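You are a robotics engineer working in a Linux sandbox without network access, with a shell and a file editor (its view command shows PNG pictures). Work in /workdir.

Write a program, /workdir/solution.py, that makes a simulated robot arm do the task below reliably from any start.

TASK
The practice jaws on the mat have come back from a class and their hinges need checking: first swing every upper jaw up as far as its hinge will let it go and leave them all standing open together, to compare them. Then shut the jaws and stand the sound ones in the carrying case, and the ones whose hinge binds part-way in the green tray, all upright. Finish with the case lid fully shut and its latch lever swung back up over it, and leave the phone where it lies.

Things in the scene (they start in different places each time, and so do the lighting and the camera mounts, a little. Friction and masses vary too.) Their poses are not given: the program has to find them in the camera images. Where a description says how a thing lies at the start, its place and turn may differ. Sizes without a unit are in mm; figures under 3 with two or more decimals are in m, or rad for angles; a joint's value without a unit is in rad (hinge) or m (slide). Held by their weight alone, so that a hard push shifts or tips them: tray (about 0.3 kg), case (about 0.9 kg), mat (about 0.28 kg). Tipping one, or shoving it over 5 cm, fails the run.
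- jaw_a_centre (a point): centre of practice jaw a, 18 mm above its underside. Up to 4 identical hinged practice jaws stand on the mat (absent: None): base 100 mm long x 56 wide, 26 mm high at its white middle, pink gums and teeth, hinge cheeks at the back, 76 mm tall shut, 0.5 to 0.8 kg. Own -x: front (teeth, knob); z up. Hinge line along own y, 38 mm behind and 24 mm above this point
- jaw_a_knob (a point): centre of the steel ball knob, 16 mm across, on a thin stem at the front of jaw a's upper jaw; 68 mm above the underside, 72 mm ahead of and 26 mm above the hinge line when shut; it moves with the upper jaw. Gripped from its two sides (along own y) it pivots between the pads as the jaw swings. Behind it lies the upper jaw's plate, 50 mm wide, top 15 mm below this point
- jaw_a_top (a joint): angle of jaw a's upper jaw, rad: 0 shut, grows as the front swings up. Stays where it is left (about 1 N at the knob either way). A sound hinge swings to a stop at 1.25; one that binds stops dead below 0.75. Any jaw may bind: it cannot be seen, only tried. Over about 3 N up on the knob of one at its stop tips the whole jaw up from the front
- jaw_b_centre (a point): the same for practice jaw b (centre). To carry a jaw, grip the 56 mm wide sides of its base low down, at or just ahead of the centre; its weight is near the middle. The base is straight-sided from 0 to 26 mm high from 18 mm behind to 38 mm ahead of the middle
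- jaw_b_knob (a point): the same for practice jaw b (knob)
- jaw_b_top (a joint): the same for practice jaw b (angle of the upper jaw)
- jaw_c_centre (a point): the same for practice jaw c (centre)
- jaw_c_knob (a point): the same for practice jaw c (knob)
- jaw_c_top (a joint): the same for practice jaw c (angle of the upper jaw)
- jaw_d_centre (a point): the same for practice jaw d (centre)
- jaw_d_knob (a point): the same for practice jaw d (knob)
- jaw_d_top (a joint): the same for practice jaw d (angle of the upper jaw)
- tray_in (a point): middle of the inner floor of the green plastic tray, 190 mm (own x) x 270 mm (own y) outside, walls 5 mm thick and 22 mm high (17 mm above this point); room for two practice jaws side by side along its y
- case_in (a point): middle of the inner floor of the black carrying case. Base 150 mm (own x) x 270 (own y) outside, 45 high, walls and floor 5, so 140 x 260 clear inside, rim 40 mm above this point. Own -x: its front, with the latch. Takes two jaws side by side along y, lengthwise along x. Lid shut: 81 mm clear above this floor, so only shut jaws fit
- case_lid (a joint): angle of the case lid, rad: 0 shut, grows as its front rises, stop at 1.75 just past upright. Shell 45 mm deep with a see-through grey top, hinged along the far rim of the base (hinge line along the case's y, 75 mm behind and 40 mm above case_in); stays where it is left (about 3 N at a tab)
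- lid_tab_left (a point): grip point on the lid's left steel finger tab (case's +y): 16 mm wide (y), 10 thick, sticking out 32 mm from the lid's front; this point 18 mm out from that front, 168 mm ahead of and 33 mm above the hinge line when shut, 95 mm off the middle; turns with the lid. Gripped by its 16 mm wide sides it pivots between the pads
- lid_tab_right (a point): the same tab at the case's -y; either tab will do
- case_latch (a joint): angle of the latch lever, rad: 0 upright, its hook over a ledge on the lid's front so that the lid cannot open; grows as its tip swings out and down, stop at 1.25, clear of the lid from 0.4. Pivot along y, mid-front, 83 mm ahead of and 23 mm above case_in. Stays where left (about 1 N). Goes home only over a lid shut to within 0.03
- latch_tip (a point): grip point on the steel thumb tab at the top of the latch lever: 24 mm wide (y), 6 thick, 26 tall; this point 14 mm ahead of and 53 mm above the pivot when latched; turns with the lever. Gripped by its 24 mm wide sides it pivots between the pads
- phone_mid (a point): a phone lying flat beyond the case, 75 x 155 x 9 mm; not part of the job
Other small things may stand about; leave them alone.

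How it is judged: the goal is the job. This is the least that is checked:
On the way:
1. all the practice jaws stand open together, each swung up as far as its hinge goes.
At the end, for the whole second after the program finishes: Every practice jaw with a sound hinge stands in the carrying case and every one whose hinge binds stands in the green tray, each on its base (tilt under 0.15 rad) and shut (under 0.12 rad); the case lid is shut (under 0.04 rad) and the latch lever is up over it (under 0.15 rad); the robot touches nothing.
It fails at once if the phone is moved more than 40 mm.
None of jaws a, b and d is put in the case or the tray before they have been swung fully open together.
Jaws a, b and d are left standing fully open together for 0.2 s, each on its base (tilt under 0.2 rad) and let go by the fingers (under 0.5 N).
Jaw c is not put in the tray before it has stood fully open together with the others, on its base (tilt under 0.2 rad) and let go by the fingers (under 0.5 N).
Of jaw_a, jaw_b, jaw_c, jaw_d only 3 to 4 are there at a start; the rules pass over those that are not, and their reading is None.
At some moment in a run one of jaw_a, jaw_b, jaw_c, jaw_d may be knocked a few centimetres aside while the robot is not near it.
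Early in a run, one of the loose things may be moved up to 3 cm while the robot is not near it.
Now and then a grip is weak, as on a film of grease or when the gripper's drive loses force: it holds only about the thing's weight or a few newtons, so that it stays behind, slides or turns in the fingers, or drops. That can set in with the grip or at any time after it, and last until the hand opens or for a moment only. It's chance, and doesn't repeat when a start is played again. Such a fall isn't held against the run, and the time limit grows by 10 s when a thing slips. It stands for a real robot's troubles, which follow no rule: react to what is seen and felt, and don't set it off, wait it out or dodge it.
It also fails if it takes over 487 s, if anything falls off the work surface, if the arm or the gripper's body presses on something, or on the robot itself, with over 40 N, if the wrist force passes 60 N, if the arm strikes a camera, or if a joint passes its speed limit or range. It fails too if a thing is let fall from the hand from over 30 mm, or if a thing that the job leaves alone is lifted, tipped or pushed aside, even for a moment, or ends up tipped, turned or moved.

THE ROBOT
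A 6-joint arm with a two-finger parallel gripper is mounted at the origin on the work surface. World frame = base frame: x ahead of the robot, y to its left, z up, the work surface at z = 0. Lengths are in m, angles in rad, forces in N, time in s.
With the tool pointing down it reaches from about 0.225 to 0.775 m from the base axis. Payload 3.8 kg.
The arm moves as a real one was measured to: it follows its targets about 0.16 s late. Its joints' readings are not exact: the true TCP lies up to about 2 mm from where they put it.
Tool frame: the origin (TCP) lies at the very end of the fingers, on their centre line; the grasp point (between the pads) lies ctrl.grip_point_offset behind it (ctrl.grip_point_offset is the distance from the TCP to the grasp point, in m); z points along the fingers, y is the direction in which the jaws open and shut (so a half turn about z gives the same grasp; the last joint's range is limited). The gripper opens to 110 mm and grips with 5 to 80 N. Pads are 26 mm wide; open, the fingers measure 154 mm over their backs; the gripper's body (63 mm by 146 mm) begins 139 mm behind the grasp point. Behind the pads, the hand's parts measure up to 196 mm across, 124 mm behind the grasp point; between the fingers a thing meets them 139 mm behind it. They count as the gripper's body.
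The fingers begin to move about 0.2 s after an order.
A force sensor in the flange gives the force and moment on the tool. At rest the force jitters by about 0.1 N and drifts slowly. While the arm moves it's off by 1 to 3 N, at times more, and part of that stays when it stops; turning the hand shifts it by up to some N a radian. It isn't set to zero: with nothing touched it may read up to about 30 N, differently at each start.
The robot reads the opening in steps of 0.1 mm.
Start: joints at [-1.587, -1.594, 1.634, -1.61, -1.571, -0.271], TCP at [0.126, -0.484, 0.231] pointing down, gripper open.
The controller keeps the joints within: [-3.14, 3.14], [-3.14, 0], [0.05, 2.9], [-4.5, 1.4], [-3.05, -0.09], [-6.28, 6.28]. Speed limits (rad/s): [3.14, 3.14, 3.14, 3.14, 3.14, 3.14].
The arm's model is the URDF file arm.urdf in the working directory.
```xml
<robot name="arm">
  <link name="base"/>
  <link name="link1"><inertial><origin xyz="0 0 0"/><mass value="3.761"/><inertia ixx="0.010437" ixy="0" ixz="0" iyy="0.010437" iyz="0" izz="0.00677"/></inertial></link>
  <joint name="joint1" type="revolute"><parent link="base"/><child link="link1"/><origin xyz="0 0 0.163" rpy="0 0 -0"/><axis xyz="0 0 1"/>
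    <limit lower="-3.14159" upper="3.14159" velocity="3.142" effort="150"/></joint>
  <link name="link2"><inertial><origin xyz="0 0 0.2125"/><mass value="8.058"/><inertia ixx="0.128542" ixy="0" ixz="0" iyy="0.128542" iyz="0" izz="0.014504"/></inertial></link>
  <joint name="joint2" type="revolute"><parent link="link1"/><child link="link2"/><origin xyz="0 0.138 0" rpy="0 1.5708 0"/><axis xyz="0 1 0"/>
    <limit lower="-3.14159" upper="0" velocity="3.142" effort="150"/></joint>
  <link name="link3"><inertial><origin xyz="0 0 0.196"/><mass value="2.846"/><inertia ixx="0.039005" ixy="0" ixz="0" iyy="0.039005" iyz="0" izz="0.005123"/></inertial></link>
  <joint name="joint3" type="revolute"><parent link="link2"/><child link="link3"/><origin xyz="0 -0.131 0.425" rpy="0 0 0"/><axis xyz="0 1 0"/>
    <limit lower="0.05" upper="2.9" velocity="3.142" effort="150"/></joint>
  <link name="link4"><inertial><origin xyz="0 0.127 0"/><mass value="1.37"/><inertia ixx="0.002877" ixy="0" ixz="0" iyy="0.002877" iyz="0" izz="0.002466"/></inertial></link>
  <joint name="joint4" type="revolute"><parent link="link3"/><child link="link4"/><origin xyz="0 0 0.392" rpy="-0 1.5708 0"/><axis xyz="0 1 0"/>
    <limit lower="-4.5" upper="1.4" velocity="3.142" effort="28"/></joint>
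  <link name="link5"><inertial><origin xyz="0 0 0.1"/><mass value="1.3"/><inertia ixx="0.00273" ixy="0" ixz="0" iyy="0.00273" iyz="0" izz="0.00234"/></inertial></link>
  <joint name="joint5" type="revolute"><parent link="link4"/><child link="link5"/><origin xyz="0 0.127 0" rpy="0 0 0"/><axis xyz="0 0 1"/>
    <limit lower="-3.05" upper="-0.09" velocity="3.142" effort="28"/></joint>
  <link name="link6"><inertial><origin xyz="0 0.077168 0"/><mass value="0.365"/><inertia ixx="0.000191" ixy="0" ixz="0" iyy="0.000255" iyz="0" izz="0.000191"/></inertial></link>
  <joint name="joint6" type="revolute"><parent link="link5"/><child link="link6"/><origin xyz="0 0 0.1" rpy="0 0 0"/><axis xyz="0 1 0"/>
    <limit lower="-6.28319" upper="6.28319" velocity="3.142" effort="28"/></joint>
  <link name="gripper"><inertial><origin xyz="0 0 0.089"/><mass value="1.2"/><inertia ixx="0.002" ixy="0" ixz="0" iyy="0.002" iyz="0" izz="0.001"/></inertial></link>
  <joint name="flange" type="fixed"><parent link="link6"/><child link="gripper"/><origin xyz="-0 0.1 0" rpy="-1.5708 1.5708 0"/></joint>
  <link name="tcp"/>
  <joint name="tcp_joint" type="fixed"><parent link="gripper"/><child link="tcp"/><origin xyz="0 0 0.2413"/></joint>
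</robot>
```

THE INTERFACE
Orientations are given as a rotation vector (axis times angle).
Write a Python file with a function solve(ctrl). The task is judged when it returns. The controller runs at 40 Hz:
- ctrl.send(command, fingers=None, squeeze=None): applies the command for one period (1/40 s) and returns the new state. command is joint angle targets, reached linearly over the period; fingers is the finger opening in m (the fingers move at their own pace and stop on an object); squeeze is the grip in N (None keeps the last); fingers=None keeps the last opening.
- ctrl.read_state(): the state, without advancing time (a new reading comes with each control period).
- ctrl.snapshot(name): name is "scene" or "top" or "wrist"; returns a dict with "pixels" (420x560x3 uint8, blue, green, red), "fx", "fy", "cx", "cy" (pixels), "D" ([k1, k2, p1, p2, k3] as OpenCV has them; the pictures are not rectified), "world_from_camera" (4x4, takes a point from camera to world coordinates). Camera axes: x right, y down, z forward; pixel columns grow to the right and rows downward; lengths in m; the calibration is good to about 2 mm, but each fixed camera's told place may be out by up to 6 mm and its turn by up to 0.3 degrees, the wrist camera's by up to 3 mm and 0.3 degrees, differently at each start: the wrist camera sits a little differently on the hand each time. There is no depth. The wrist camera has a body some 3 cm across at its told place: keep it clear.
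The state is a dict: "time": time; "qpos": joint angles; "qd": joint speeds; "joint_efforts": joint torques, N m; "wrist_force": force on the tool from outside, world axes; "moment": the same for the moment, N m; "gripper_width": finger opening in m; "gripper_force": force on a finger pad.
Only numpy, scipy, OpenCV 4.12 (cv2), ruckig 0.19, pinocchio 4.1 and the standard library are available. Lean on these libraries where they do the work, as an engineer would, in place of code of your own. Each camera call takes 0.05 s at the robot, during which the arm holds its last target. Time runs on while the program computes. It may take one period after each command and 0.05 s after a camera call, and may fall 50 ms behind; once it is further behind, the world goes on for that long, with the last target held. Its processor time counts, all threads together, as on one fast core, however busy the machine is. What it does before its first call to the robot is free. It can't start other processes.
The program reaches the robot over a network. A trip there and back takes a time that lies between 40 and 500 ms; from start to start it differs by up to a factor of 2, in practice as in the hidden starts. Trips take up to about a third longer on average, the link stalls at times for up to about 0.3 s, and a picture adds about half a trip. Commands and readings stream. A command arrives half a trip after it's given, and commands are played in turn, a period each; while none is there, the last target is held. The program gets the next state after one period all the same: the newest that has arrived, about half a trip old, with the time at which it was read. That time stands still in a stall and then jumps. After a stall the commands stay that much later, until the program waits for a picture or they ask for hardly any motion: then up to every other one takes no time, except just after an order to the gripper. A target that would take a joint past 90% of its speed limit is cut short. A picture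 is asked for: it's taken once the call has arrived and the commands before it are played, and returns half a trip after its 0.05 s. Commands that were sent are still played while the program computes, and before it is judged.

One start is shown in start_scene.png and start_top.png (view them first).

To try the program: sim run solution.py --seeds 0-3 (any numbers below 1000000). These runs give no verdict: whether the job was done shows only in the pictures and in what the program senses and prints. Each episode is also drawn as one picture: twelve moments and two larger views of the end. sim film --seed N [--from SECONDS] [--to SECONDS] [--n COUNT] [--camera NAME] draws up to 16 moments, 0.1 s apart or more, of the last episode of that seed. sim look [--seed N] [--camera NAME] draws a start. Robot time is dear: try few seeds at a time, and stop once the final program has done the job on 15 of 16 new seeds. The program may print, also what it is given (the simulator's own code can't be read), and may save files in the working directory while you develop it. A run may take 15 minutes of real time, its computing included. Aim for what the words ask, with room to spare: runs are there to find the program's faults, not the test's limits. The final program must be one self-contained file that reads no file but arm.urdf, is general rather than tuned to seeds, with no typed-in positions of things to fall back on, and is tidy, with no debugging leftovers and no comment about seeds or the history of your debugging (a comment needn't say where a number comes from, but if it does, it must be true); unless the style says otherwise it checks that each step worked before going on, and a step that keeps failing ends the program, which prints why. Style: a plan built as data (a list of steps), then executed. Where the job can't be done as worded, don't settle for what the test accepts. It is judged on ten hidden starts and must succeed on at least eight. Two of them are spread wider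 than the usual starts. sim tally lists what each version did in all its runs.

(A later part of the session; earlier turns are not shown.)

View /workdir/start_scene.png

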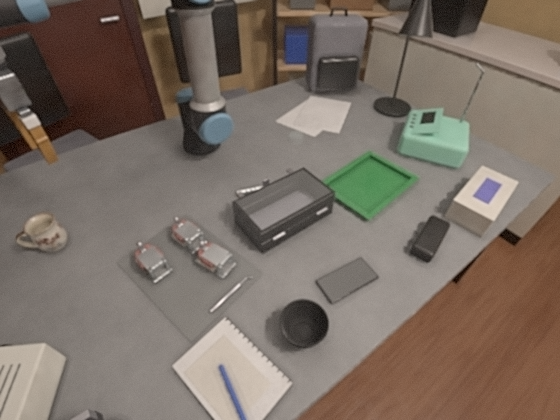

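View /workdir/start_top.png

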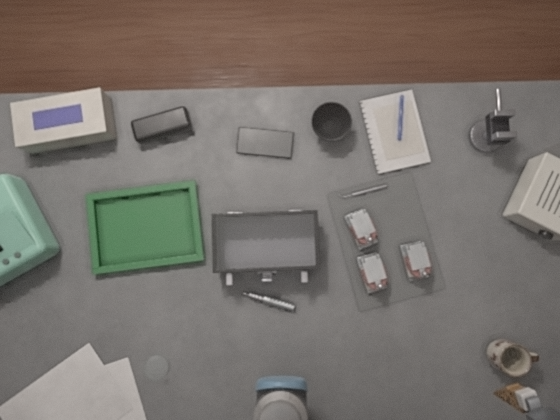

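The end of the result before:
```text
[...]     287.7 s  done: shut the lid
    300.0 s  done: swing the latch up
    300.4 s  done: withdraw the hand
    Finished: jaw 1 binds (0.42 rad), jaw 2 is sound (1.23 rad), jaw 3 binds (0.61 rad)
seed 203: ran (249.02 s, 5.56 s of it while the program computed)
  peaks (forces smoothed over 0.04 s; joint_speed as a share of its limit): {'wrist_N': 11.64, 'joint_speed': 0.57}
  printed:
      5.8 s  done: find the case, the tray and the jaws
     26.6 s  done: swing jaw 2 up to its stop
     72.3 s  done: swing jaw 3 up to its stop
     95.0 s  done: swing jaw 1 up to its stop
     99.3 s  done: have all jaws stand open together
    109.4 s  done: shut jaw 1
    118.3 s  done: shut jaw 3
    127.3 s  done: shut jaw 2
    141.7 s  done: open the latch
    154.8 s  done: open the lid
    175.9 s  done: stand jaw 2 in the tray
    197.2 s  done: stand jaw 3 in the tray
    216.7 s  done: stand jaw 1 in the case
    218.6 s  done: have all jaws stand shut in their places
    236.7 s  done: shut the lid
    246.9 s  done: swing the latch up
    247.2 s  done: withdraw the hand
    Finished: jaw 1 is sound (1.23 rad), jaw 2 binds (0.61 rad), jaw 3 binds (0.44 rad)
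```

```bash
cd /workdir && cat > dev/first.py <<'E'
_mp = make_plan
def make_plan(job): return [s for s in _mp(job) if 'up to its stop' in s.name][:N_FIRST]
Jaw.binds = property(lambda s: (s.stop or 0) < 1)
_ex = execute
def execute(job, plan): return _ex(job, plan) and len(plan) == 1 and 'find' in plan[0].name
E
(cat solution.py dev/wrap.py dev/first.py; echo "N_FIRST=1") > dev/part.py; sim run dev/part.py --seeds 207 | tee r.txt; python3 dev/show.py $(grep -o 'run_......' r.txt | cut -c5-) | grep -vE "fit|still" | cut -c1-130
```

View /workdir/m2.png

```text
seed 207: ran (99.31 s, 3.15 s of it while the program computed)
  peaks (forces smoothed over 0.04 s; joint_speed as a share of its limit): {'wrist_N': 5.8, 'joint_speed': 0.4}
  printed:
    data/run_b14e5f.pkl
    wall 254 send 202 (3211) snap 35 (19) cpu 20
seed 207 drawn, picture: /workdir/pics/film_35_207.png
1 run
5.6  look_at_case [ 0.5341  0.0158 -0.0003  0.0098  0.      0.      0.      0.    ]
5.6  survey shift [[-3.8347 -1.9425  0.8608]
 [-3.962  -2.1743  0.3863]] tray [ 0.6207  0.3426  0.     -0.0632]
5.6  ##   6.3 s  done: find the case, the tray and the jaws
10.1 0.41 0.93 0.41  stereo #4 JAW 0.53 [ 0.5324 -0.2761  0.002  -0.292   0.      0.      0.0366  0.    ]  0.05:0.53 0.03:0.53 0.0
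15.7  grip 0.0129 6.0
19.2  turn (0.91, 0.18) -> True cmd 0.635 meas 0.490
20.0  turn (np.float64(0.5141594651571582), 0.3) -> False cmd 0.514 meas 0.618
20.9  steady_resistance 1.99
23.4  turn (np.float64(0.6341594651571582), 0.05) -> False cmd 0.634 meas 0.595
25.3  turn (0.91, 0.18) -> False cmd 0.910 meas 0.811
26.5  turn (1.21, 0.4) -> False cmd 1.210 meas 1.004
30.7  turn (1.45, 0.06) -> False cmd 1.450 meas 1.409
32.1  let_go -0.99 at 1.450
44.2 0.60 0.85 0.87  stereo #9 JAW 0.57 [ 0.5863 -0.2918  0.0074 -0.2582 -0.0396 -0.1188  0.4053  0.    ]  0.35:0.47 0.35:0.48 0.3
49.8  grip 0.0129 6.0
50.8  turn (np.float64(0.2052854501614551), 0.5) -> False cmd 0.205 meas 0.368
54.0  turn (0.91, 0.18) -> True cmd 0.619 meas 0.476
54.7  turn (np.float64(0.5026090973940448), 0.3) -> False cmd 0.503 meas 0.593
55.6  steady_resistance 2.27
57.0  let_go 2.35 at 0.503
60.7 0.92  stereo #12 JAW 0.56 [ 0.5669 -0.3069  0.006   0.0067 -0.0172 -0.1434  0.4618  0.    ]  0.13:0.43 0.45:0.45 0.45:0.45 0.
66.3  grip 0.0132 6.0
67.4  turn (np.float64(0.26179220725569435), 0.5) -> False cmd 0.262 meas 0.416
69.8  turn (0.91, 0.18) -> True cmd 0.554 meas 0.421
70.6  turn (np.float64(0.44427892509151606), 0.3) -> False cmd 0.444 meas 0.538
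71.5  steady_resistance -0.51
73.3  turn (np.float64(0.5642789250915161), 0.05) -> True cmd 0.534 meas 0.492
74.8  let_go 3.18 at 0.534
78.5 0.88  stereo #15 JAW 0.54 [ 0.567  -0.2997  0.0066 -0.0416  0.0113 -0.1354  0.4222  0.    ]  0.42:0.45 0.41:0.45 0.41:0.45 0.
84.2  grip 0.0132 6.0
85.2  turn (np.float64(0.22216409396875358), 0.5) -> False cmd 0.222 meas 0.373
87.3  turn (0.91, 0.18) -> True cmd 0.460 meas 0.339
88.0  turn (np.float64(0.37088327970560836), 0.3) -> False cmd 0.371 meas 0.449
88.8  steady_resistance -0.41
91.4  turn (np.float64(0.49088327970560836), 0.05) -> True cmd 0.491 meas 0.456
93.0  let_go 3.17 at 0.491
96.7 0.94  stereo #18 JAW 0.55 [ 0.5666 -0.2857  0.002  -0.1302  0.      0.      0.4607  0.    ]  0.46:0.55 0.46:0.55 0.46:0.55 0.
96.7  ##  97.5 s  done: swing jaw 1 up to its stop
```

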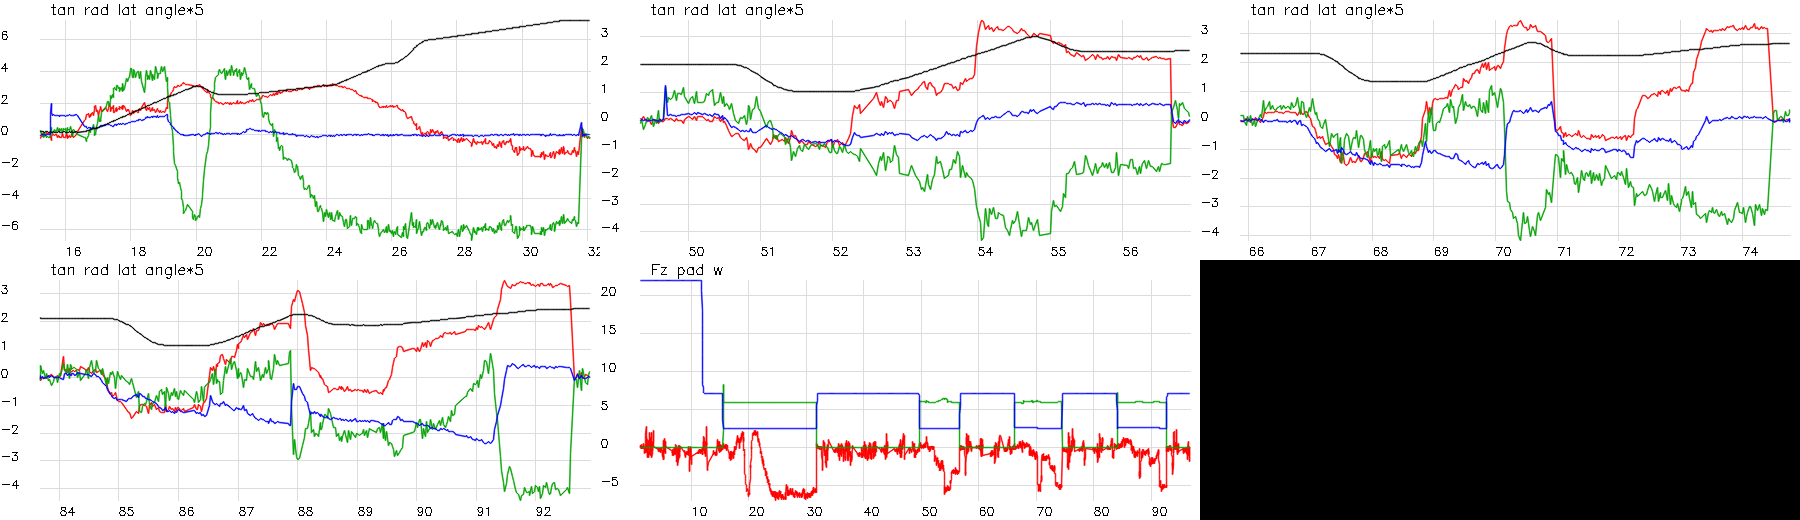

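```bash
cd /workdir && sim tally | tail -7; cat > dev/t11.py <<'E'
import sys;sys.path.insert(0,'dev');sys.path.insert(0,'.')
from vt import *
from solution import *
import re
ims=[]
for r in sys.argv[1:]:
    import solution;sys.modules['program']=solution
    L=pickle.load(open('data/run_%s.pkl'%r,'rb'))
    class C:
        def read_state(s):return L['states'][0]
    arm=Arm(C());arm.readings=deque()
    for s in L['states']:arm.record(s)
    R=list(arm.readings)
    for t,ix,h,pose,pitch,free in L.get('swings',[]):
        if pitch==0 or pose[TOP]>.2:continue
        sw=Swing(arm,KNOB,pose,pitch);sw.free=[Reading(*x) for x in free]
        te,m=[(e,m) for e,m in L['ev'] if e>t and m.startswith('turn (0.91')][0];hit='True' in m
        sr=[m.split()[1] for e,m in L['ev'] if te<e<te+2.5 and m.startswith('steady')]
        rr=[x for x in R if t<x.time<te+.6*hit];T=np.array([x.time for x in rr]);A=np.array([sw.angle_at(x) for x in rr])
        W=[rr[max(0,i-4):i+1] for i in range(len(rr))]
        F=np.array([sw.resistance(w) for w in W]);Fz=np.array([load(w,sw.free,0)[2] for w in W])
        fr=(A>A[0]+.03)&(T<te-.25*hit);post=T>te
        th=np.array([np.median(F[:i+1][fr[:i+1]][-60:])+.55+.7*abs(KNOB.opening_direction(pose,A[i]+.1)@sw.backwards) if fr[:i+1].sum()>12 else 3 for i in range(len(F))])
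        print(r,'free %.2f max %.2f margin %.2f Fzmin %.1f'%(np.median(F[fr]),F[fr].max(),(th-F)[fr].min(),Fz[fr].min()),'| stop %.2f th %.2f peak %.2f Fz %.1f'%(A[~post][-1],th[-1],F[post].max(),Fz[post].min()) if hit else '',sr)
E
python3 dev/t11.py f5152f f37ff2 7d7751 567041 adee0b 36a41a 63dc11 53d427 e1b3ec 2bb74b 78f1eb 8d4243 f6c36c b14e5f 5ece4b efc5c7 | sort -k10,12
```

```text
version 6, dev/logged.py: 1 runs, on seeds 16; peak wrist force 10 N, highest fall 0 mm, largest shift of a thing to be left alone 0 mm
version 7, dev/logged.py: 4 runs, on seeds 12,20,30-31; peak wrist force 14 N, highest fall 0 mm, largest shift of a thing to be left alone 0 mm
version 8, dev/logged.py: 4 runs, on seeds 100-103; peak wrist force 22 N, highest fall 0 mm, largest shift of a thing to be left alone 0 mm
version 9, dev/logged.py: 4 runs, on seeds 104-107; peak wrist force 10 N, highest fall 0 mm, largest shift of a thing to be left alone 0 mm
version 10, dev/dropped.py: 2 runs, on seeds 101,105; peak wrist force 11 N, highest fall 40 mm, largest shift of a thing to be left alone 26 mm
version 11, solution.py as it stands: 8 runs, on seeds 200-207; peak wrist force 12 N, highest fall 10 mm, largest shift of a thing to be left alone 17 mm
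version 12, dev/part.py: 1 runs, on seeds 207; peak wrist force 6 N, highest fall 2 mm, largest shift of a thing to be left alone 17 mm
567041 free 1.22 max 1.57 margin 0.32 Fzmin -1.1  []
7d7751 free 1.22 max 1.62 margin 0.11 Fzmin -1.8  []
7d7751 free 1.31 max 1.78 margin 0.37 Fzmin -2.2  []
f37ff2 free 1.31 max 1.75 margin 0.25 Fzmin -1.0  []
f37ff2 free 1.40 max 1.87 margin 0.51 Fzmin -1.4  []
f5152f free 1.19 max 1.51 margin 0.39 Fzmin -1.1  []
f5152f free 1.48 max 1.85 margin 0.39 Fzmin -1.4  []
7d7751 free 1.48 max 1.78 margin 0.48 Fzmin -2.7 | stop 0.45 th 2.11 peak 4.07 Fz -6.7 ['2.65']
567041 free 1.40 max 1.66 margin 0.51 Fzmin -1.5 | stop 0.47 th 2.01 peak 3.57 Fz -6.3 ['2.34']
f5152f free 1.08 max 1.29 margin 0.43 Fzmin -0.6 | stop 0.47 th 1.69 peak 4.01 Fz -6.4 ['2.47']
f37ff2 free 1.18 max 1.42 margin 0.54 Fzmin -0.7 | stop 0.48 th 1.79 peak 3.36 Fz -5.5 ['2.49']
567041 free 1.38 max 1.59 margin 0.62 Fzmin -1.5 | stop 0.64 th 1.94 peak 2.62 Fz -2.4 ['2.49']
7d7751 free 1.67 max 1.97 margin 0.56 Fzmin -2.8 | stop 0.64 th 2.22 peak 3.15 Fz -5.2 ['2.89']
f5152f free 1.28 max 1.50 margin 0.51 Fzmin -1.5 | stop 0.65 th 1.91 peak 3.32 Fz -4.8 ['3.14']
f37ff2 free 1.37 max 1.69 margin 0.48 Fzmin -1.6 | stop 0.66 th 1.94 peak 2.81 Fz -4.7 ['2.40']
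Traceback (most recent call last):
  File "/workdir/dev/t11.py", line 17, in <module>
    te,m=[(e,m) for e,m in L['ev'] if e>t and m.startswith('turn (0.91')][0];hit='True' in m
         ~~~~~~~~~~~~~~~~~~~~~~~~~~~~~~~~~~~~~~~~~~~~~~~~~~~~~~~~~~~~~~~~^^^
IndexError: list index out of range
```

```bash
cd /workdir && python3 dev/t11.py 36a41a 63dc11 53d427 e1b3ec 2bb74b 78f1eb 8d4243 f6c36c b14e5f 5ece4b efc5c7 | sort -k10,12; grep -n "def open_jaw" -A42 solution.py
```

```text
2bb74b free 1.30 max 1.63 margin 0.42 Fzmin -1.0  []
2bb74b free 1.39 max 1.72 margin 0.53 Fzmin -1.5  []
36a41a free 1.33 max 1.49 margin 0.48 Fzmin -0.7  []
36a41a free 1.50 max 1.87 margin 0.39 Fzmin -0.6  []
53d427 free 1.25 max 1.58 margin 0.42 Fzmin -1.0  []
53d427 free 1.33 max 1.67 margin 0.55 Fzmin -1.1  []
5ece4b free 1.34 max 1.65 margin 0.57 Fzmin -3.0  []
63dc11 free 1.32 max 1.60 margin 0.27 Fzmin -2.7  []
78f1eb free 1.29 max 1.72 margin 0.56 Fzmin -1.7  []
78f1eb free 1.33 max 1.64 margin 0.60 Fzmin -2.0  []
8d4243 free 1.27 max 1.56 margin 0.44 Fzmin -1.1  []
8d4243 free 1.38 max 1.71 margin 0.34 Fzmin -0.9  []
e1b3ec free 1.33 max 1.59 margin 0.37 Fzmin -1.1  []
efc5c7 free 1.22 max 1.62 margin 0.45 Fzmin -1.8  []
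efc5c7 free 1.29 max 1.73 margin 0.49 Fzmin -1.6  []
f6c36c free 1.41 max 1.65 margin 0.46 Fzmin -1.2  []
f6c36c free 1.56 max 2.12 margin 0.39 Fzmin -1.6  []
5ece4b free 1.17 max 1.34 margin 0.54 Fzmin -1.3 | stop 0.46 th 1.85 peak 4.05 Fz -6.2 ['3.05']
63dc11 free 1.58 max 1.95 margin 0.52 Fzmin -2.2 | stop 0.46 th 2.14 peak 3.95 Fz -6.5 ['3.23']
53d427 free 1.44 max 1.60 margin 0.63 Fzmin -1.5 | stop 0.47 th 2.04 peak 4.17 Fz -7.4 ['2.70']
f6c36c free 1.54 max 1.90 margin 0.43 Fzmin -1.6 | stop 0.47 th 2.17 peak 4.34 Fz -7.3 ['3.51']
8d4243 free 1.59 max 1.92 margin 0.41 Fzmin -1.6 | stop 0.48 th 2.25 peak 3.52 Fz -6.2 ['2.83']
e1b3ec free 1.35 max 1.58 margin 0.49 Fzmin -1.1 | stop 0.48 th 1.95 peak 3.35 Fz -5.9 ['1.50']
2bb74b free 1.45 max 1.80 margin 0.58 Fzmin -1.5 | stop 0.49 th 2.03 peak 3.97 Fz -6.2 ['3.09']
b14e5f free 1.60 max 1.76 margin 0.58 Fzmin -1.4 | stop 0.49 th 2.19 peak 3.24 Fz -5.7 ['1.99']
36a41a free 1.58 max 1.78 margin 0.42 Fzmin -1.0 | stop 0.51 th 2.18 peak 3.12 Fz -4.9 ['2.74']
5ece4b free 1.35 max 1.69 margin 0.38 Fzmin -2.7 | stop 0.62 th 1.93 peak 2.88 Fz -5.6 ['2.67']
63dc11 free 1.33 max 1.56 margin 0.56 Fzmin -2.4 | stop 0.63 th 1.93 peak 2.86 Fz -5.6 ['2.65']
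2bb74b free 1.51 max 1.93 margin 0.44 Fzmin -1.8 | stop 0.64 th 2.05 peak 3.15 Fz -3.5 ['2.79']
78f1eb free 1.14 max 1.30 margin 0.53 Fzmin -1.2 | stop 0.64 th 1.80 peak 3.35 Fz -3.7 ['2.96']
8d4243 free 1.27 max 1.56 margin 0.12 Fzmin -1.0 | stop 0.64 th 1.90 peak 3.00 Fz -2.8 ['2.65']
e1b3ec free 1.23 max 1.53 margin 0.51 Fzmin -1.1 | stop 0.64 th 1.84 peak 3.49 Fz -3.5 ['3.01']
efc5c7 free 1.42 max 1.63 margin 0.62 Fzmin -1.7 | stop 0.64 th 2.01 peak 3.26 Fz -4.1 ['2.90']
f6c36c free 1.10 max 1.42 margin 0.38 Fzmin -0.9 | stop 0.64 th 1.77 peak 3.07 Fz -4.0 ['2.69']
36a41a free 1.31 max 1.52 margin 0.46 Fzmin -0.7 | stop 0.66 th 1.99 peak 2.47 Fz -1.4 ['2.17']
990:    def open_jaw(self, jaw):
991-        """Swing the upper jaw up until its stop is felt, and let go while it bears on the stop."""
992-        arm, swing = self.arm, self.take_knob(jaw, FEELING_PITCH)
993-        if swing.angle > 0.2:    # take a run-up, in which to feel the free hinge
994-            swing.turn(swing.angle - 0.2, 0.5)
995-            arm.settle(0.1)
996-        start, friction = swing.angle, []
997-
998-        def threshold():
999-            """Above the free hinge's resistance, and more so where that rests on the noisier readings."""
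1000-            doubt = abs(KNOB.opening_direction(swing.pose, swing.angle) @ swing.backwards)
1001-            return np.median(friction[-60:]) + 0.55 + 0.7 * doubt if len(friction) > 12 else 3.0
1002-
1003-        def blocked():
1004-            resistance = swing.resistance(arm.recent(0.1))
1005-            if resistance > threshold():
1006-                return True
1007-            if resistance > 0.4 and swing.angle_at(arm.now) > start + 0.03:
1008-                friction.append(resistance)
1009-            return False
1010-
1011-        while swing.angle < BINDS_BELOW + 0.15 and swing.turn(BINDS_BELOW + 0.16, 0.18, blocked):
1012-            # The readings come late, so the hand has overshot: lower the jaw back on to its base.
1013-            swing.turn(min(swing.angle_at(arm.recent(0.1)[0]) + 0.04, swing.angle), 0.3)
1014-            if swing.steady_resistance() > threshold() - 0.15 or swing.turn(swing.angle + 0.12, 0.05, blocked):
1015-                break
1016-        else:
1017-            if not swing.turn(SOUND_STOP - 0.04, 0.4, blocked):
1018-                swing.turn(SOUND_STOP + 0.2, 0.06, blocked)
1019-        arm.wait(0.4)
1020-        bore_on_stop = swing.let_go() > np.clip(threshold() - 0.2, 1.5, 2.3)
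1021-        jaw.pose[TOP] = min(swing.angle, SOUND_STOP)
1022-        jaw.felt_stop = jaw.pose[TOP] if bore_on_stop else None
1023-
1024-    def shut_jaw(self, jaw):
1025-        swing = self.take_knob(jaw)
1026-        jaw.felt_shut = swing.press_home(0.9, 0.045)
1027-        swing.let_go()
1028-        jaw.pose[TOP] = 0.0
1029-
1030-    def take_lid(self):
1031-        case = self.scene.case
1032-        swing = self.take(min(LID_TABS, key=lambda tab: np.hypot(*tab.handle_at(case, LID_OPEN)[:2])), case)
```

```bash
cd /workdir && PYTHONPATH=dev python3 - <<'E'
from ed import *
span('''        def blocked():
            resistance = swing''','''        jaw.pose[TOP] = min(swing.angle, SOUND_STOP)''','''        def blocked(learning=True):
            """The knob resists more than a free hinge does, or the jaw's weight begins to hang on it."""
            readings = arm.recent(0.1)
            resistance = swing.resistance(readings)
            if resistance > threshold() or load(readings, swing.free, swing.DEPTH)[Z] < -4.2:
                return True
            if learning and resistance > 0.4 and swing.angle_at(arm.now) > start + 0.03:
                friction.append(resistance)
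            return False

        leaning = False
        if swing.angle < BINDS_BELOW + 0.15 and swing.turn(BINDS_BELOW + 0.16, 0.18, blocked):
            # The readings come late, so the hand has overshot and must go back.  A jaw that was tipped by its
            # stop then still leans on the fingers, whereas a free hinge resists the other way.
            back = min(swing.angle_at(arm.recent(0.1)[0]) + 0.04, swing.angle - 0.03)
            arm.wait(0.15)
            swing.turn(back, 0.3)
            leaning = swing.steady_resistance() > LEANING_FORCE
            if not leaning:
                swing.turn(swing.angle + 0.14, 0.05, partial(blocked, learning=False))
        elif not swing.turn(SOUND_STOP - 0.04, 0.4, blocked):
            swing.turn(SOUND_STOP + 0.2, 0.06, blocked)
        arm.wait(0.4)
        bore_on_stop = swing.let_go() > (LEANING_FORCE if leaning else np.clip(threshold() - 0.2, 1.5, 2.3))
''')
rep('''LID_OPEN, LID_RAISED''','''LEANING_FORCE = 0.6        # the least with which a jaw that is tipped by its stop bears on the fingers
LID_OPEN, LID_RAISED''')
rep("angle > jaw.stop - 0.045 and tilt_of(jaw.pose) == 0","angle > jaw.stop - 0.045 and tilt_of(jaw.pose) < 0.15")
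save()
E
sed -n '/def open_jaw/,/def shut_jaw/p' solution.py
(cat solution.py dev/wrap.py dev/first.py; echo "N_FIRST=3") > dev/part.py; sim run dev/part.py --seeds 207,203,103 | tee r.txt; python3 dev/brief.py $(grep -o 'run_......' r.txt | cut -c5-)
```

```text
    def open_jaw(self, jaw):
        """Swing the upper jaw up until its stop is felt, and let go while it bears on the stop."""
        arm, swing = self.arm, self.take_knob(jaw, FEELING_PITCH)
        if swing.angle > 0.2:    # take a run-up, in which to feel the free hinge
            swing.turn(swing.angle - 0.2, 0.5)
            arm.settle(0.1)
        start, friction = swing.angle, []

        def threshold():
            """Above the free hinge's resistance, and more so where that rests on the noisier readings."""
            doubt = abs(KNOB.opening_direction(swing.pose, swing.angle) @ swing.backwards)
            return np.median(friction[-60:]) + 0.55 + 0.7 * doubt if len(friction) > 12 else 3.0

        def blocked(learning=True):
            """The knob resists more than a free hinge does, or the jaw's weight begins to hang on it."""
            readings = arm.recent(0.1)
            resistance = swing.resistance(readings)
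            if resistance > threshold() or load(readings, swing.free, swing.DEPTH)[Z] < -4.2:
                return True
            if learning and resistance > 0.4 and swing.angle_at(arm.now) > start + 0.03:
                friction.append(resistance)
            return False

        leaning = False
        if swing.angle < BINDS_BELOW + 0.15 and swing.turn(BINDS_BELOW + 0.16, 0.18, blocked):
            # The readings come late, so the hand has overshot and must go back.  A jaw that was tipped by its
            # stop then still leans on the fingers, whereas a free hinge resists the other way.
            back = min(swing.angle_at(arm.recent(0.1)[0]) + 0.04, swing.angle - 0.03)
            arm.wait(0.15)
            swing.turn(back, 0.3)
            leaning = swing.steady_resistance() > LEANING_FORCE
            if not leaning:
                swing.turn(swing.angle + 0.14, 0.05, partial(blocked, learning=False))
        elif not swing.turn(SOUND_STOP - 0.04, 0.4, blocked):
            swing.turn(SOUND_STOP + 0.2, 0.06, blocked)
        arm.wait(0.4)
        bore_on_stop = swing.let_go() > (LEANING_FORCE if leaning else np.clip(threshold() - 0.2, 1.5, 2.3))
        jaw.pose[TOP] = min(swing.angle, SOUND_STOP)
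        jaw.felt_stop = jaw.pose[TOP] if bore_on_stop else None

    def shut_jaw(self, jaw):
seed 207: ran (72.41 s, 2.57 s of it while the program computed)
  peaks (forces smoothed over 0.04 s; joint_speed as a share of its limit): {'wrist_N': 5.47, 'joint_speed': 0.4}
  printed:
    data/run_c3fe54.pkl
    wall 176 send 129 (2187) snap 33 (18) cpu 15
seed 203: ran (71.17 s, 2.49 s of it while the program computed)
  peaks (forces smoothed over 0.04 s; joint_speed as a share of its limit): {'wrist_N': 6.72, 'joint_speed': 0.36}
  printed:
    data/run_7c8fcd.pkl
    wall 173 send 129 (2192) snap 31 (18) cpu 15
seed 103: ran (71.47 s, 3.38 s of it while the program computed)
  peaks (forces smoothed over 0.04 s; joint_speed as a share of its limit): {'wrist_N': 6.68, 'joint_speed': 0.53}
  printed:
    data/run_67746f.pkl
    wall 176 send 130 (2188) snap 30 (19) cpu 18
seed 103 drawn, picture: /workdir/pics/film_38_103.png
seed 203 drawn, picture: /workdir/pics/film_38_203.png
seed 207 drawn, picture: /workdir/pics/film_38_207.png
3 run
== c3fe54 qd 0 1.25 at 5.3 min case score 0.50
C(0.5342,0.,0.) | S0.53:0.04 sr2.03 LG1.80@0.519 S0.55:0.44 |26
 S0.56:0.04 LG3.34@1.305 S0.47:1.23 |49
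 S0.57:0.05 sr3.00 LG2.93@0.682 S0.55:0.61 |70

== 7c8fcd qd 5 -1.14 at 7.4 min case score 0.53
C(0.5553,0.,0.02) | S0.53:0.06 sr2.89 LG2.85@0.703 S0.49:0.61 |27
 S0.52:0.05 sr1.58 LG1.70@0.488 S0.47:0.44 |46
 S0.52:0.03 LG3.46@1.311 S0.50:1.24 |69

== 67746f qd 5 1.68 at 48.4 min case score 0.49
C(0.6163,0.,0.02) | S0.51:0.07 sr2.95 LG3.05@0.671 S0.46:0.61 |25
 S0.52:0.01 sr1.38 LG1.37@0.504 S0.45:0.44 |46
 S0.52:0.06 LG3.02@1.310 S0.46:1.25 |69
```

```bash
cd /workdir && cat > dev/val.sh <<'E'
cd /workdir; sim run solution.py --seeds $1 > v_$1.txt
awk '/ done: /{printf "%.0f ", $1; next} /drawn/{next} {print}' v_$1.txt; sim tally | grep "as it stands"
python3 dev/ends.py $(grep -o '/workdir/pics/film.*png' v_$1.txt)
E
awk 'length>120' solution.py; md5sum solution.py; sh dev/val.sh 300-303
```

View /workdir/m.png

```text
272126c30e810da36fec497833dcd6f8  solution.py
seed 300: ran (237.87 s, 9.22 s of it while the program computed)
  peaks (forces smoothed over 0.04 s; joint_speed as a share of its limit): {'wrist_N': 9.43, 'joint_speed': 0.44}
  printed:
6 30 54 77 81 90 106 115 130 143 164 185 205 209 226 236 236     Finished: jaw 1 is sound (1.24 rad), jaw 2 binds (0.45 rad), jaw 3 binds (0.61 rad)
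seed 301: ran (233.48 s, 6.85 s of it while the program computed)
  peaks (forces smoothed over 0.04 s; joint_speed as a share of its limit): {'wrist_N': 9.92, 'joint_speed': 0.45}
  printed:
6 28 49 68 70 79 91 101 116 130 152 174 197 203 221 231 232     Finished: jaw 1 binds (0.61 rad), jaw 2 is sound (1.24 rad), jaw 3 binds (0.44 rad)
seed 302: ran (246.62 s, 6.76 s of it while the program computed)
  peaks (forces smoothed over 0.04 s; joint_speed as a share of its limit): {'wrist_N': 10.8, 'joint_speed': 0.47}
  printed:
5 26 45 62 83 86 95 103 112 121 134 146 166 185 202 218 221 236 245 245     Finished: jaw 1 binds (0.46 rad), jaw 2 binds (0.63 rad), jaw 3 is sound (1.24 rad), jaw 4 is sound (1.23 rad)
seed 303: ran (249.88 s, 6.67 s of it while the program computed)
  peaks (forces smoothed over 0.04 s; joint_speed as a share of its limit): {'wrist_N': 19.64, 'joint_speed': 0.58}
  printed:
6 24 45 66 83 86 94 103 112 121 134 146 165 185 202 219 221 238 248 248     Finished: jaw 1 binds (0.44 rad), jaw 2 is sound (1.24 rad), jaw 3 is sound (1.23 rad), jaw 4 binds (0.63 rad)
4 run
version 14, solution.py as it stands: 4 runs, on seeds 300-303; peak wrist force 20 N, highest fall 0 mm, largest shift of a thing to be left alone 0 mm
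```

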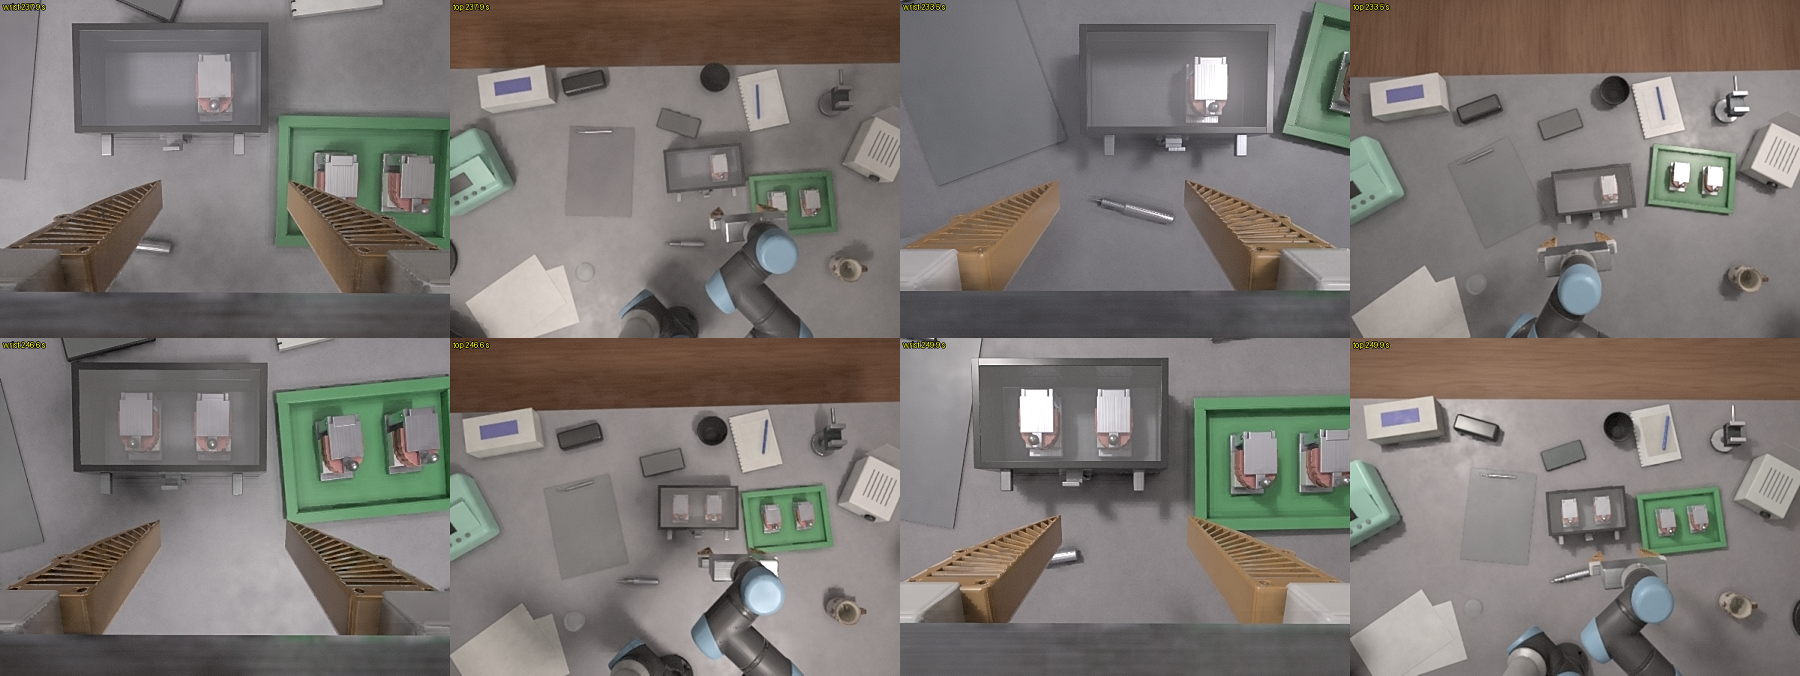

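```bash
cd /workdir && sh dev/val.sh 304-307
```

View /workdir/m.png

```text
seed 304: ran (209.24 s, 5.26 s of it while the program computed)
  peaks (forces smoothed over 0.04 s; joint_speed as a share of its limit): {'wrist_N': 9.77, 'joint_speed': 0.45}
  printed:
6 25 43 65 67 76 85 93 107 120 140 160 178 180 196 207 208     Finished: jaw 1 is sound (1.24 rad), jaw 2 binds (0.62 rad), jaw 3 binds (0.44 rad)
seed 305: ran (260.91 s, 7.36 s of it while the program computed)
  peaks (forces smoothed over 0.04 s; joint_speed as a share of its limit): {'wrist_N': 18.42, 'joint_speed': 0.45}
  printed:
5 26 45 62 83 85 94 102 110 119 132 145     155.0 s  trouble: stand jaw 1 in the tray: the grip on the jaw was weak
174 193 210 226 232 248 259 259     Finished: jaw 1 binds (0.44 rad), jaw 2 is sound (1.24 rad), jaw 3 binds (0.61 rad), jaw 4 is sound (1.25 rad)
seed 306: ran (254.25 s, 6.6 s of it while the program computed)
  peaks (forces smoothed over 0.04 s; joint_speed as a share of its limit): {'wrist_N': 10.21, 'joint_speed': 0.49}
  printed:
13 30 50 70 87 90 97 106 114 122 135 148 167 187 205 223 226 242 252 253     Finished: jaw 1 binds (0.62 rad), jaw 2 is sound (1.23 rad), jaw 3 binds (0.43 rad), jaw 4 is sound (1.23 rad)
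seed 307: ran (229.82 s, 5.98 s of it while the program computed)
  peaks (forces smoothed over 0.04 s; joint_speed as a share of its limit): {'wrist_N': 9.96, 'joint_speed': 0.69}
  printed:
14 37 56 77 79 88 97 107 121 134 155 175 195 197 216 228 228     Finished: jaw 1 is sound (1.24 rad), jaw 2 is sound (1.24 rad), jaw 3 binds (0.42 rad)
4 run
version 14, solution.py as it stands: 8 runs, on seeds 300-307; peak wrist force 20 N, highest fall 0 mm, largest shift of a thing to be left alone 0 mm
```

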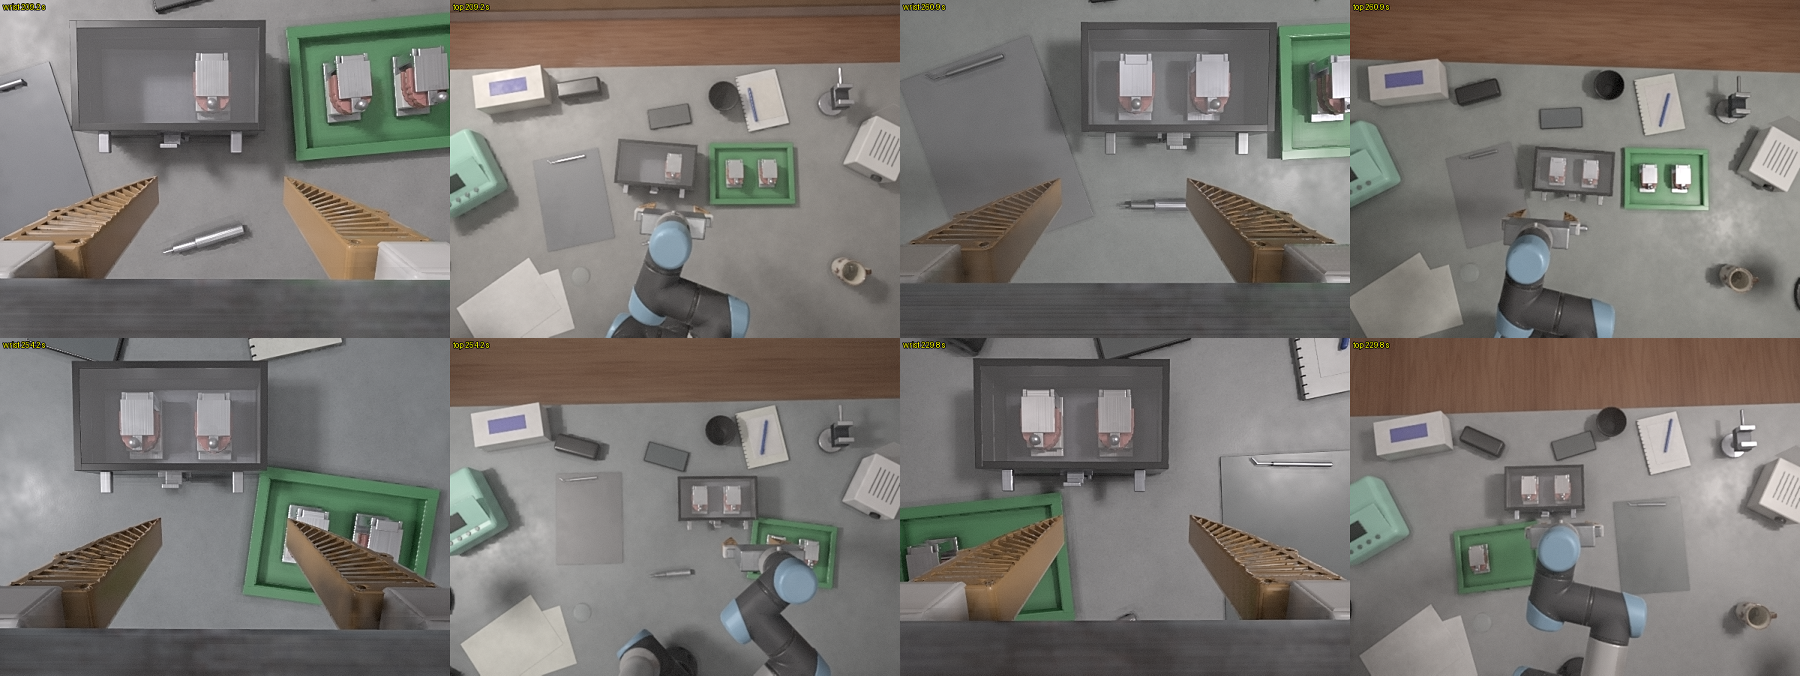

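```bash
cd /workdir && md5sum solution.py && sh dev/val.sh 308-311
```

View /workdir/m.png

```text
272126c30e810da36fec497833dcd6f8  solution.py
seed 308: ran (209.32 s, 4.97 s of it while the program computed)
  peaks (forces smoothed over 0.04 s; joint_speed as a share of its limit): {'wrist_N': 10.55, 'joint_speed': 0.54}
  printed:
5 22 43 61 63 71 80 88 102 114 131     142.5 s  trouble: stand jaw 2 in the tray: the grip on the jaw was weak
162 180 182 197 207 208     Finished: jaw 1 is sound (1.24 rad), jaw 2 binds (0.61 rad), jaw 3 binds (0.44 rad)
seed 309: ran (274.27 s, 7.83 s of it while the program computed)
  peaks (forces smoothed over 0.04 s; joint_speed as a share of its limit): {'wrist_N': 10.5, 'joint_speed': 0.56}
  printed:
6 25 44 68 90 92 101 111 120 128 142 155 175 196 214     225.3 s  trouble: stand jaw 4 in the case: the grip on the jaw was weak
244 246 262 272 273     Finished: jaw 1 binds (0.44 rad), jaw 2 is sound (1.25 rad), jaw 3 binds (0.62 rad), jaw 4 is sound (1.25 rad)
seed 310: ran (285.89 s, 6.49 s of it while the program computed)
  peaks (forces smoothed over 0.04 s; joint_speed as a share of its limit): {'wrist_N': 10.88, 'joint_speed': 0.5}
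  printed:
6 27 48 71 94 98 108 119 128 138 153 166 188 211 231 252 254 272 284 284     Finished: jaw 1 binds (0.44 rad), jaw 2 is sound (1.24 rad), jaw 3 binds (0.61 rad), jaw 4 is sound (1.24 rad)
seed 311: ran (207.6 s, 5.62 s of it while the program computed)
  peaks (forces smoothed over 0.04 s; joint_speed as a share of its limit): {'wrist_N': 10.42, 'joint_speed': 0.45}
  printed:
6 24 43 64 68 76 85 93 107 120 139 158 176 178 195 206 206     Finished: jaw 1 is sound (1.24 rad), jaw 2 binds (0.61 rad), jaw 3 binds (0.43 rad)
4 run
version 14, solution.py as it stands: 12 runs, on seeds 300-311; peak wrist force 20 N, highest fall 0 mm, largest shift of a thing to be left alone 0 mm
```

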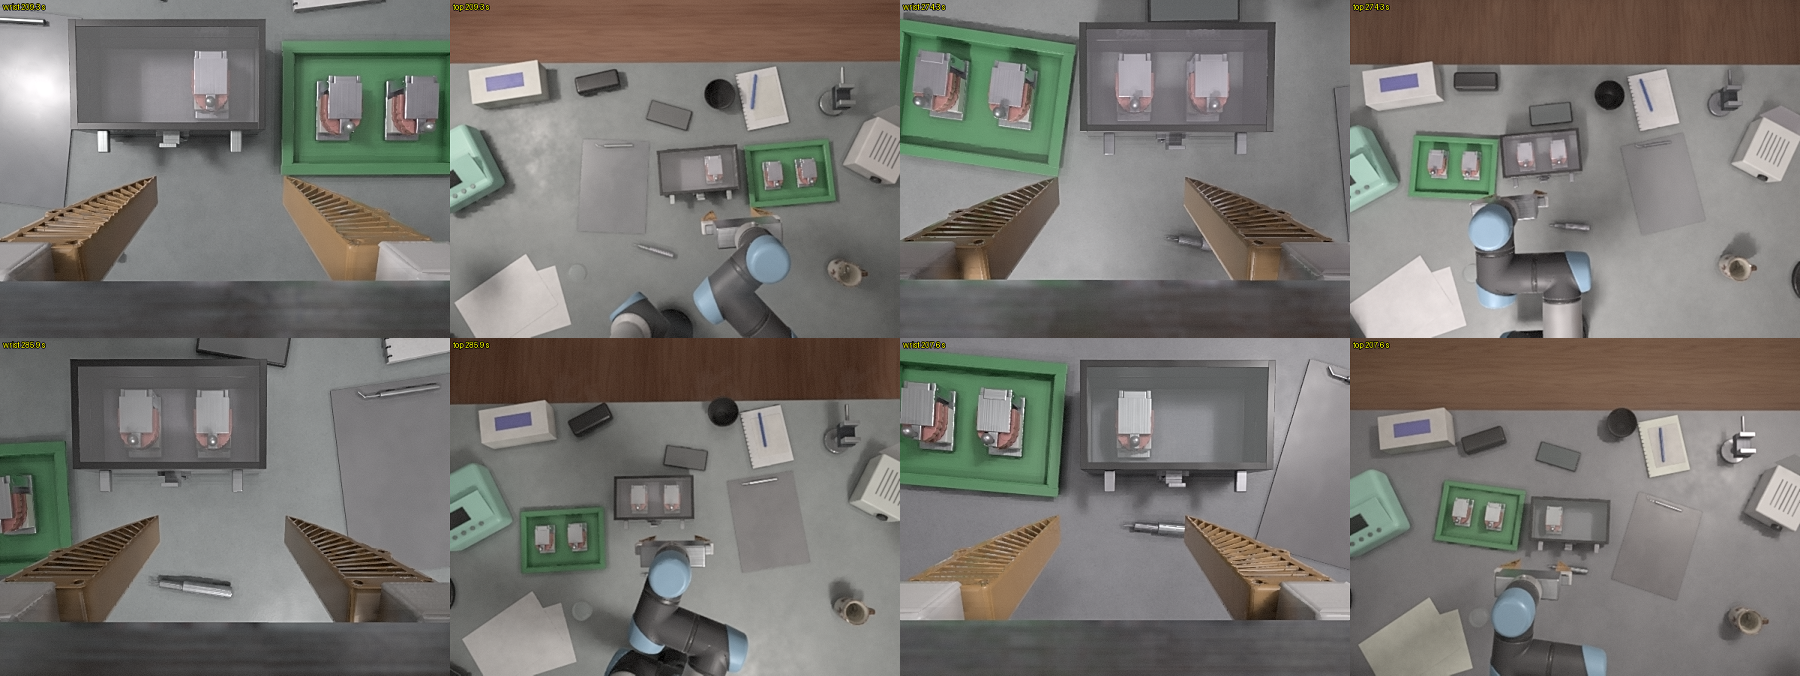

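```bash
cd /workdir && sh dev/val.sh 312-315; md5sum solution.py; sim tally
```

View /workdir/m.png

```text
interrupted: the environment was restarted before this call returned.
```

```text
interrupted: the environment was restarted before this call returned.
```

Call bash:
```json
{"restart": true}
```

```bash
cd /workdir; md5sum solution.py; ls -l v_*.txt; cat v_312-315.txt | grep -v " done: "; ls -lt pics | head -6; ps aux | grep -E "sim|solution" | grep -v grep | head; timeout 30 sim tally | tail -6; grep -nE "seed|debug|TODO|print\(" solution.py
```

```text
272126c30e810da36fec497833dcd6f8  solution.py
-rw-r--r-- 1 agent agent 4435 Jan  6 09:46 v_300-303.txt
-rw-r--r-- 1 agent agent 4514 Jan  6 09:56 v_304-307.txt
-rw-r--r-- 1 agent agent 4587 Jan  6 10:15 v_308-311.txt
-rw-r--r-- 1 agent agent    0 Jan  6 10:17 v_312-315.txt
total 103832
-rw-r--r-- 1 agent agent 1810393 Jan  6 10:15 film_50_311.png
-rw-r--r-- 1 agent agent 1897880 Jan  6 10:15 film_50_310.png
-rw-r--r-- 1 agent agent 1909215 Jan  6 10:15 film_50_309.png
-rw-r--r-- 1 agent agent 1876064 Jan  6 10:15 film_50_308.png
-rw-r--r-- 1 agent agent 1819421 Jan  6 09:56 film_46_307.png
version 9, dev/logged.py: 4 runs, on seeds 104-107; peak wrist force 10 N, highest fall 0 mm, largest shift of a thing to be left alone 0 mm
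version 10, dev/dropped.py: 2 runs, on seeds 101,105; peak wrist force 11 N, highest fall 40 mm, largest shift of a thing to be left alone 26 mm
version 11, solution.py: 8 runs, on seeds 200-207; peak wrist force 12 N, highest fall 10 mm, largest shift of a thing to be left alone 17 mm
version 12, dev/part.py: 1 runs, on seeds 207; peak wrist force 6 N, highest fall 2 mm, largest shift of a thing to be left alone 17 mm
version 13, dev/part.py: 3 runs, on seeds 103,203,207; peak wrist force 7 N, highest fall 0 mm, largest shift of a thing to be left alone 0 mm
version 14, solution.py as it stands: 16 runs, on seeds 300-315; peak wrist force 20 N, highest fall 0 mm, largest shift of a thing to be left alone 2 mm
1285:                    print(f"{job.arm.now.time:5.1f} s  done: {step.name}")
1291:                print(f"{job.arm.now.time:5.1f} s  trouble: {step.name}: {reason}")
1294:            print(f"Giving up: could not {step.name}: {reason}")
1304:        print("Finished: " + ", ".join(f"{jaw.name} {'binds' if jaw.binds else 'is sound'} ({jaw.stop:.2f} rad)"
```

```bash
cd /workdir && timeout 720 sim run solution.py --seeds 312-315 > v_312-315.txt; echo rc $?; awk '/ done: /{printf "%.0f ", $1; next} /drawn/{next} {print}' v_312-315.txt; timeout 15 sim tally | tail -1; rm -f m.png; timeout 20 python3 dev/ends.py $(grep -o '/workdir/pics/film.*png' v_312-315.txt)
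```

View /workdir/m.png

```text
rc 0
seed 312: ran (264.5 s, 8.38 s of it while the program computed)
  peaks (forces smoothed over 0.04 s; joint_speed as a share of its limit): {'wrist_N': 10.56, 'joint_speed': 0.61}
  printed:
6 25 44 66 87 89 98 108 118 127 141 154 173 193 211 229 234 251 262 263     Finished: jaw 1 binds (0.44 rad), jaw 2 is sound (1.25 rad), jaw 3 binds (0.62 rad), jaw 4 is sound (1.24 rad)
seed 313: ran (226.78 s, 5.88 s of it while the program computed)
  peaks (forces smoothed over 0.04 s; joint_speed as a share of its limit): {'wrist_N': 9.89, 'joint_speed': 0.46}
  printed:
6 29 49 70 74 82 91 102 116 130 152 174 194 196 214 225 225     Finished: jaw 1 binds (0.43 rad), jaw 2 is sound (1.24 rad), jaw 3 binds (0.62 rad)
seed 314: ran (236.93 s, 6.33 s of it while the program computed)
  peaks (forces smoothed over 0.04 s; joint_speed as a share of its limit): {'wrist_N': 10.58, 'joint_speed': 0.7}
  printed:
15 34 55 78 81 89 99 109 124 137 160 181 201 204 223 235 235     Finished: jaw 1 is sound (1.23 rad), jaw 2 binds (0.62 rad), jaw 3 is sound (1.23 rad)
seed 315: ran (285.41 s, 7.45 s of it while the program computed)
  peaks (forces smoothed over 0.04 s; joint_speed as a share of its limit): {'wrist_N': 10.72, 'joint_speed': 0.48}
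  printed:
6 26 49 70 93 101 112 121 132 141 156 169 191 212 232 251 253 271 283 284     Finished: jaw 1 is sound (1.24 rad), jaw 2 binds (0.62 rad), jaw 3 is sound (1.24 rad), jaw 4 binds (0.44 rad)
4 run
version 14, solution.py as it stands: 20 runs, on seeds 300-315; peak wrist force 20 N, highest fall 0 mm, largest shift of a thing to be left alone 2 mm
```

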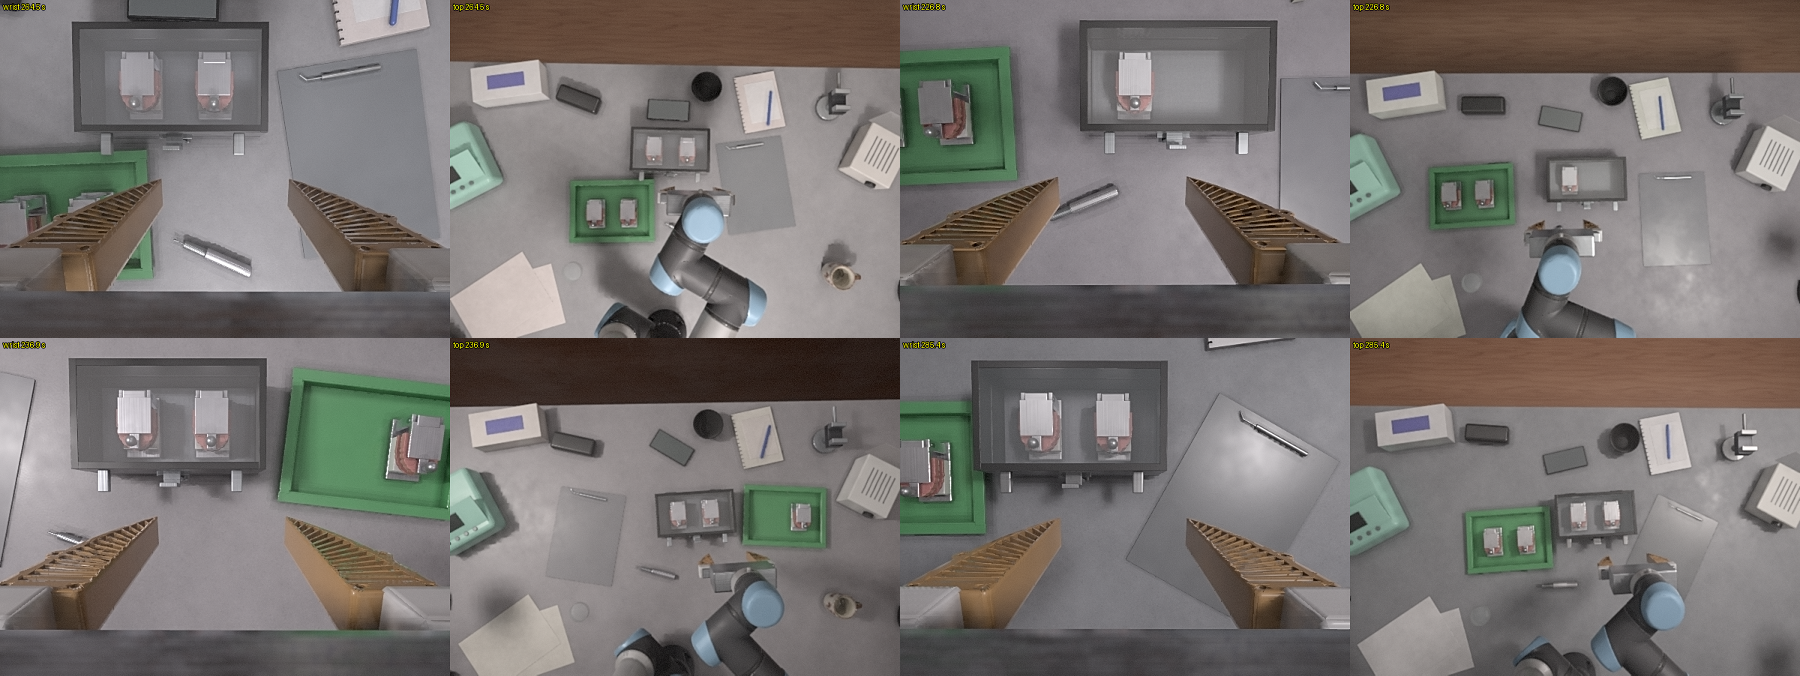

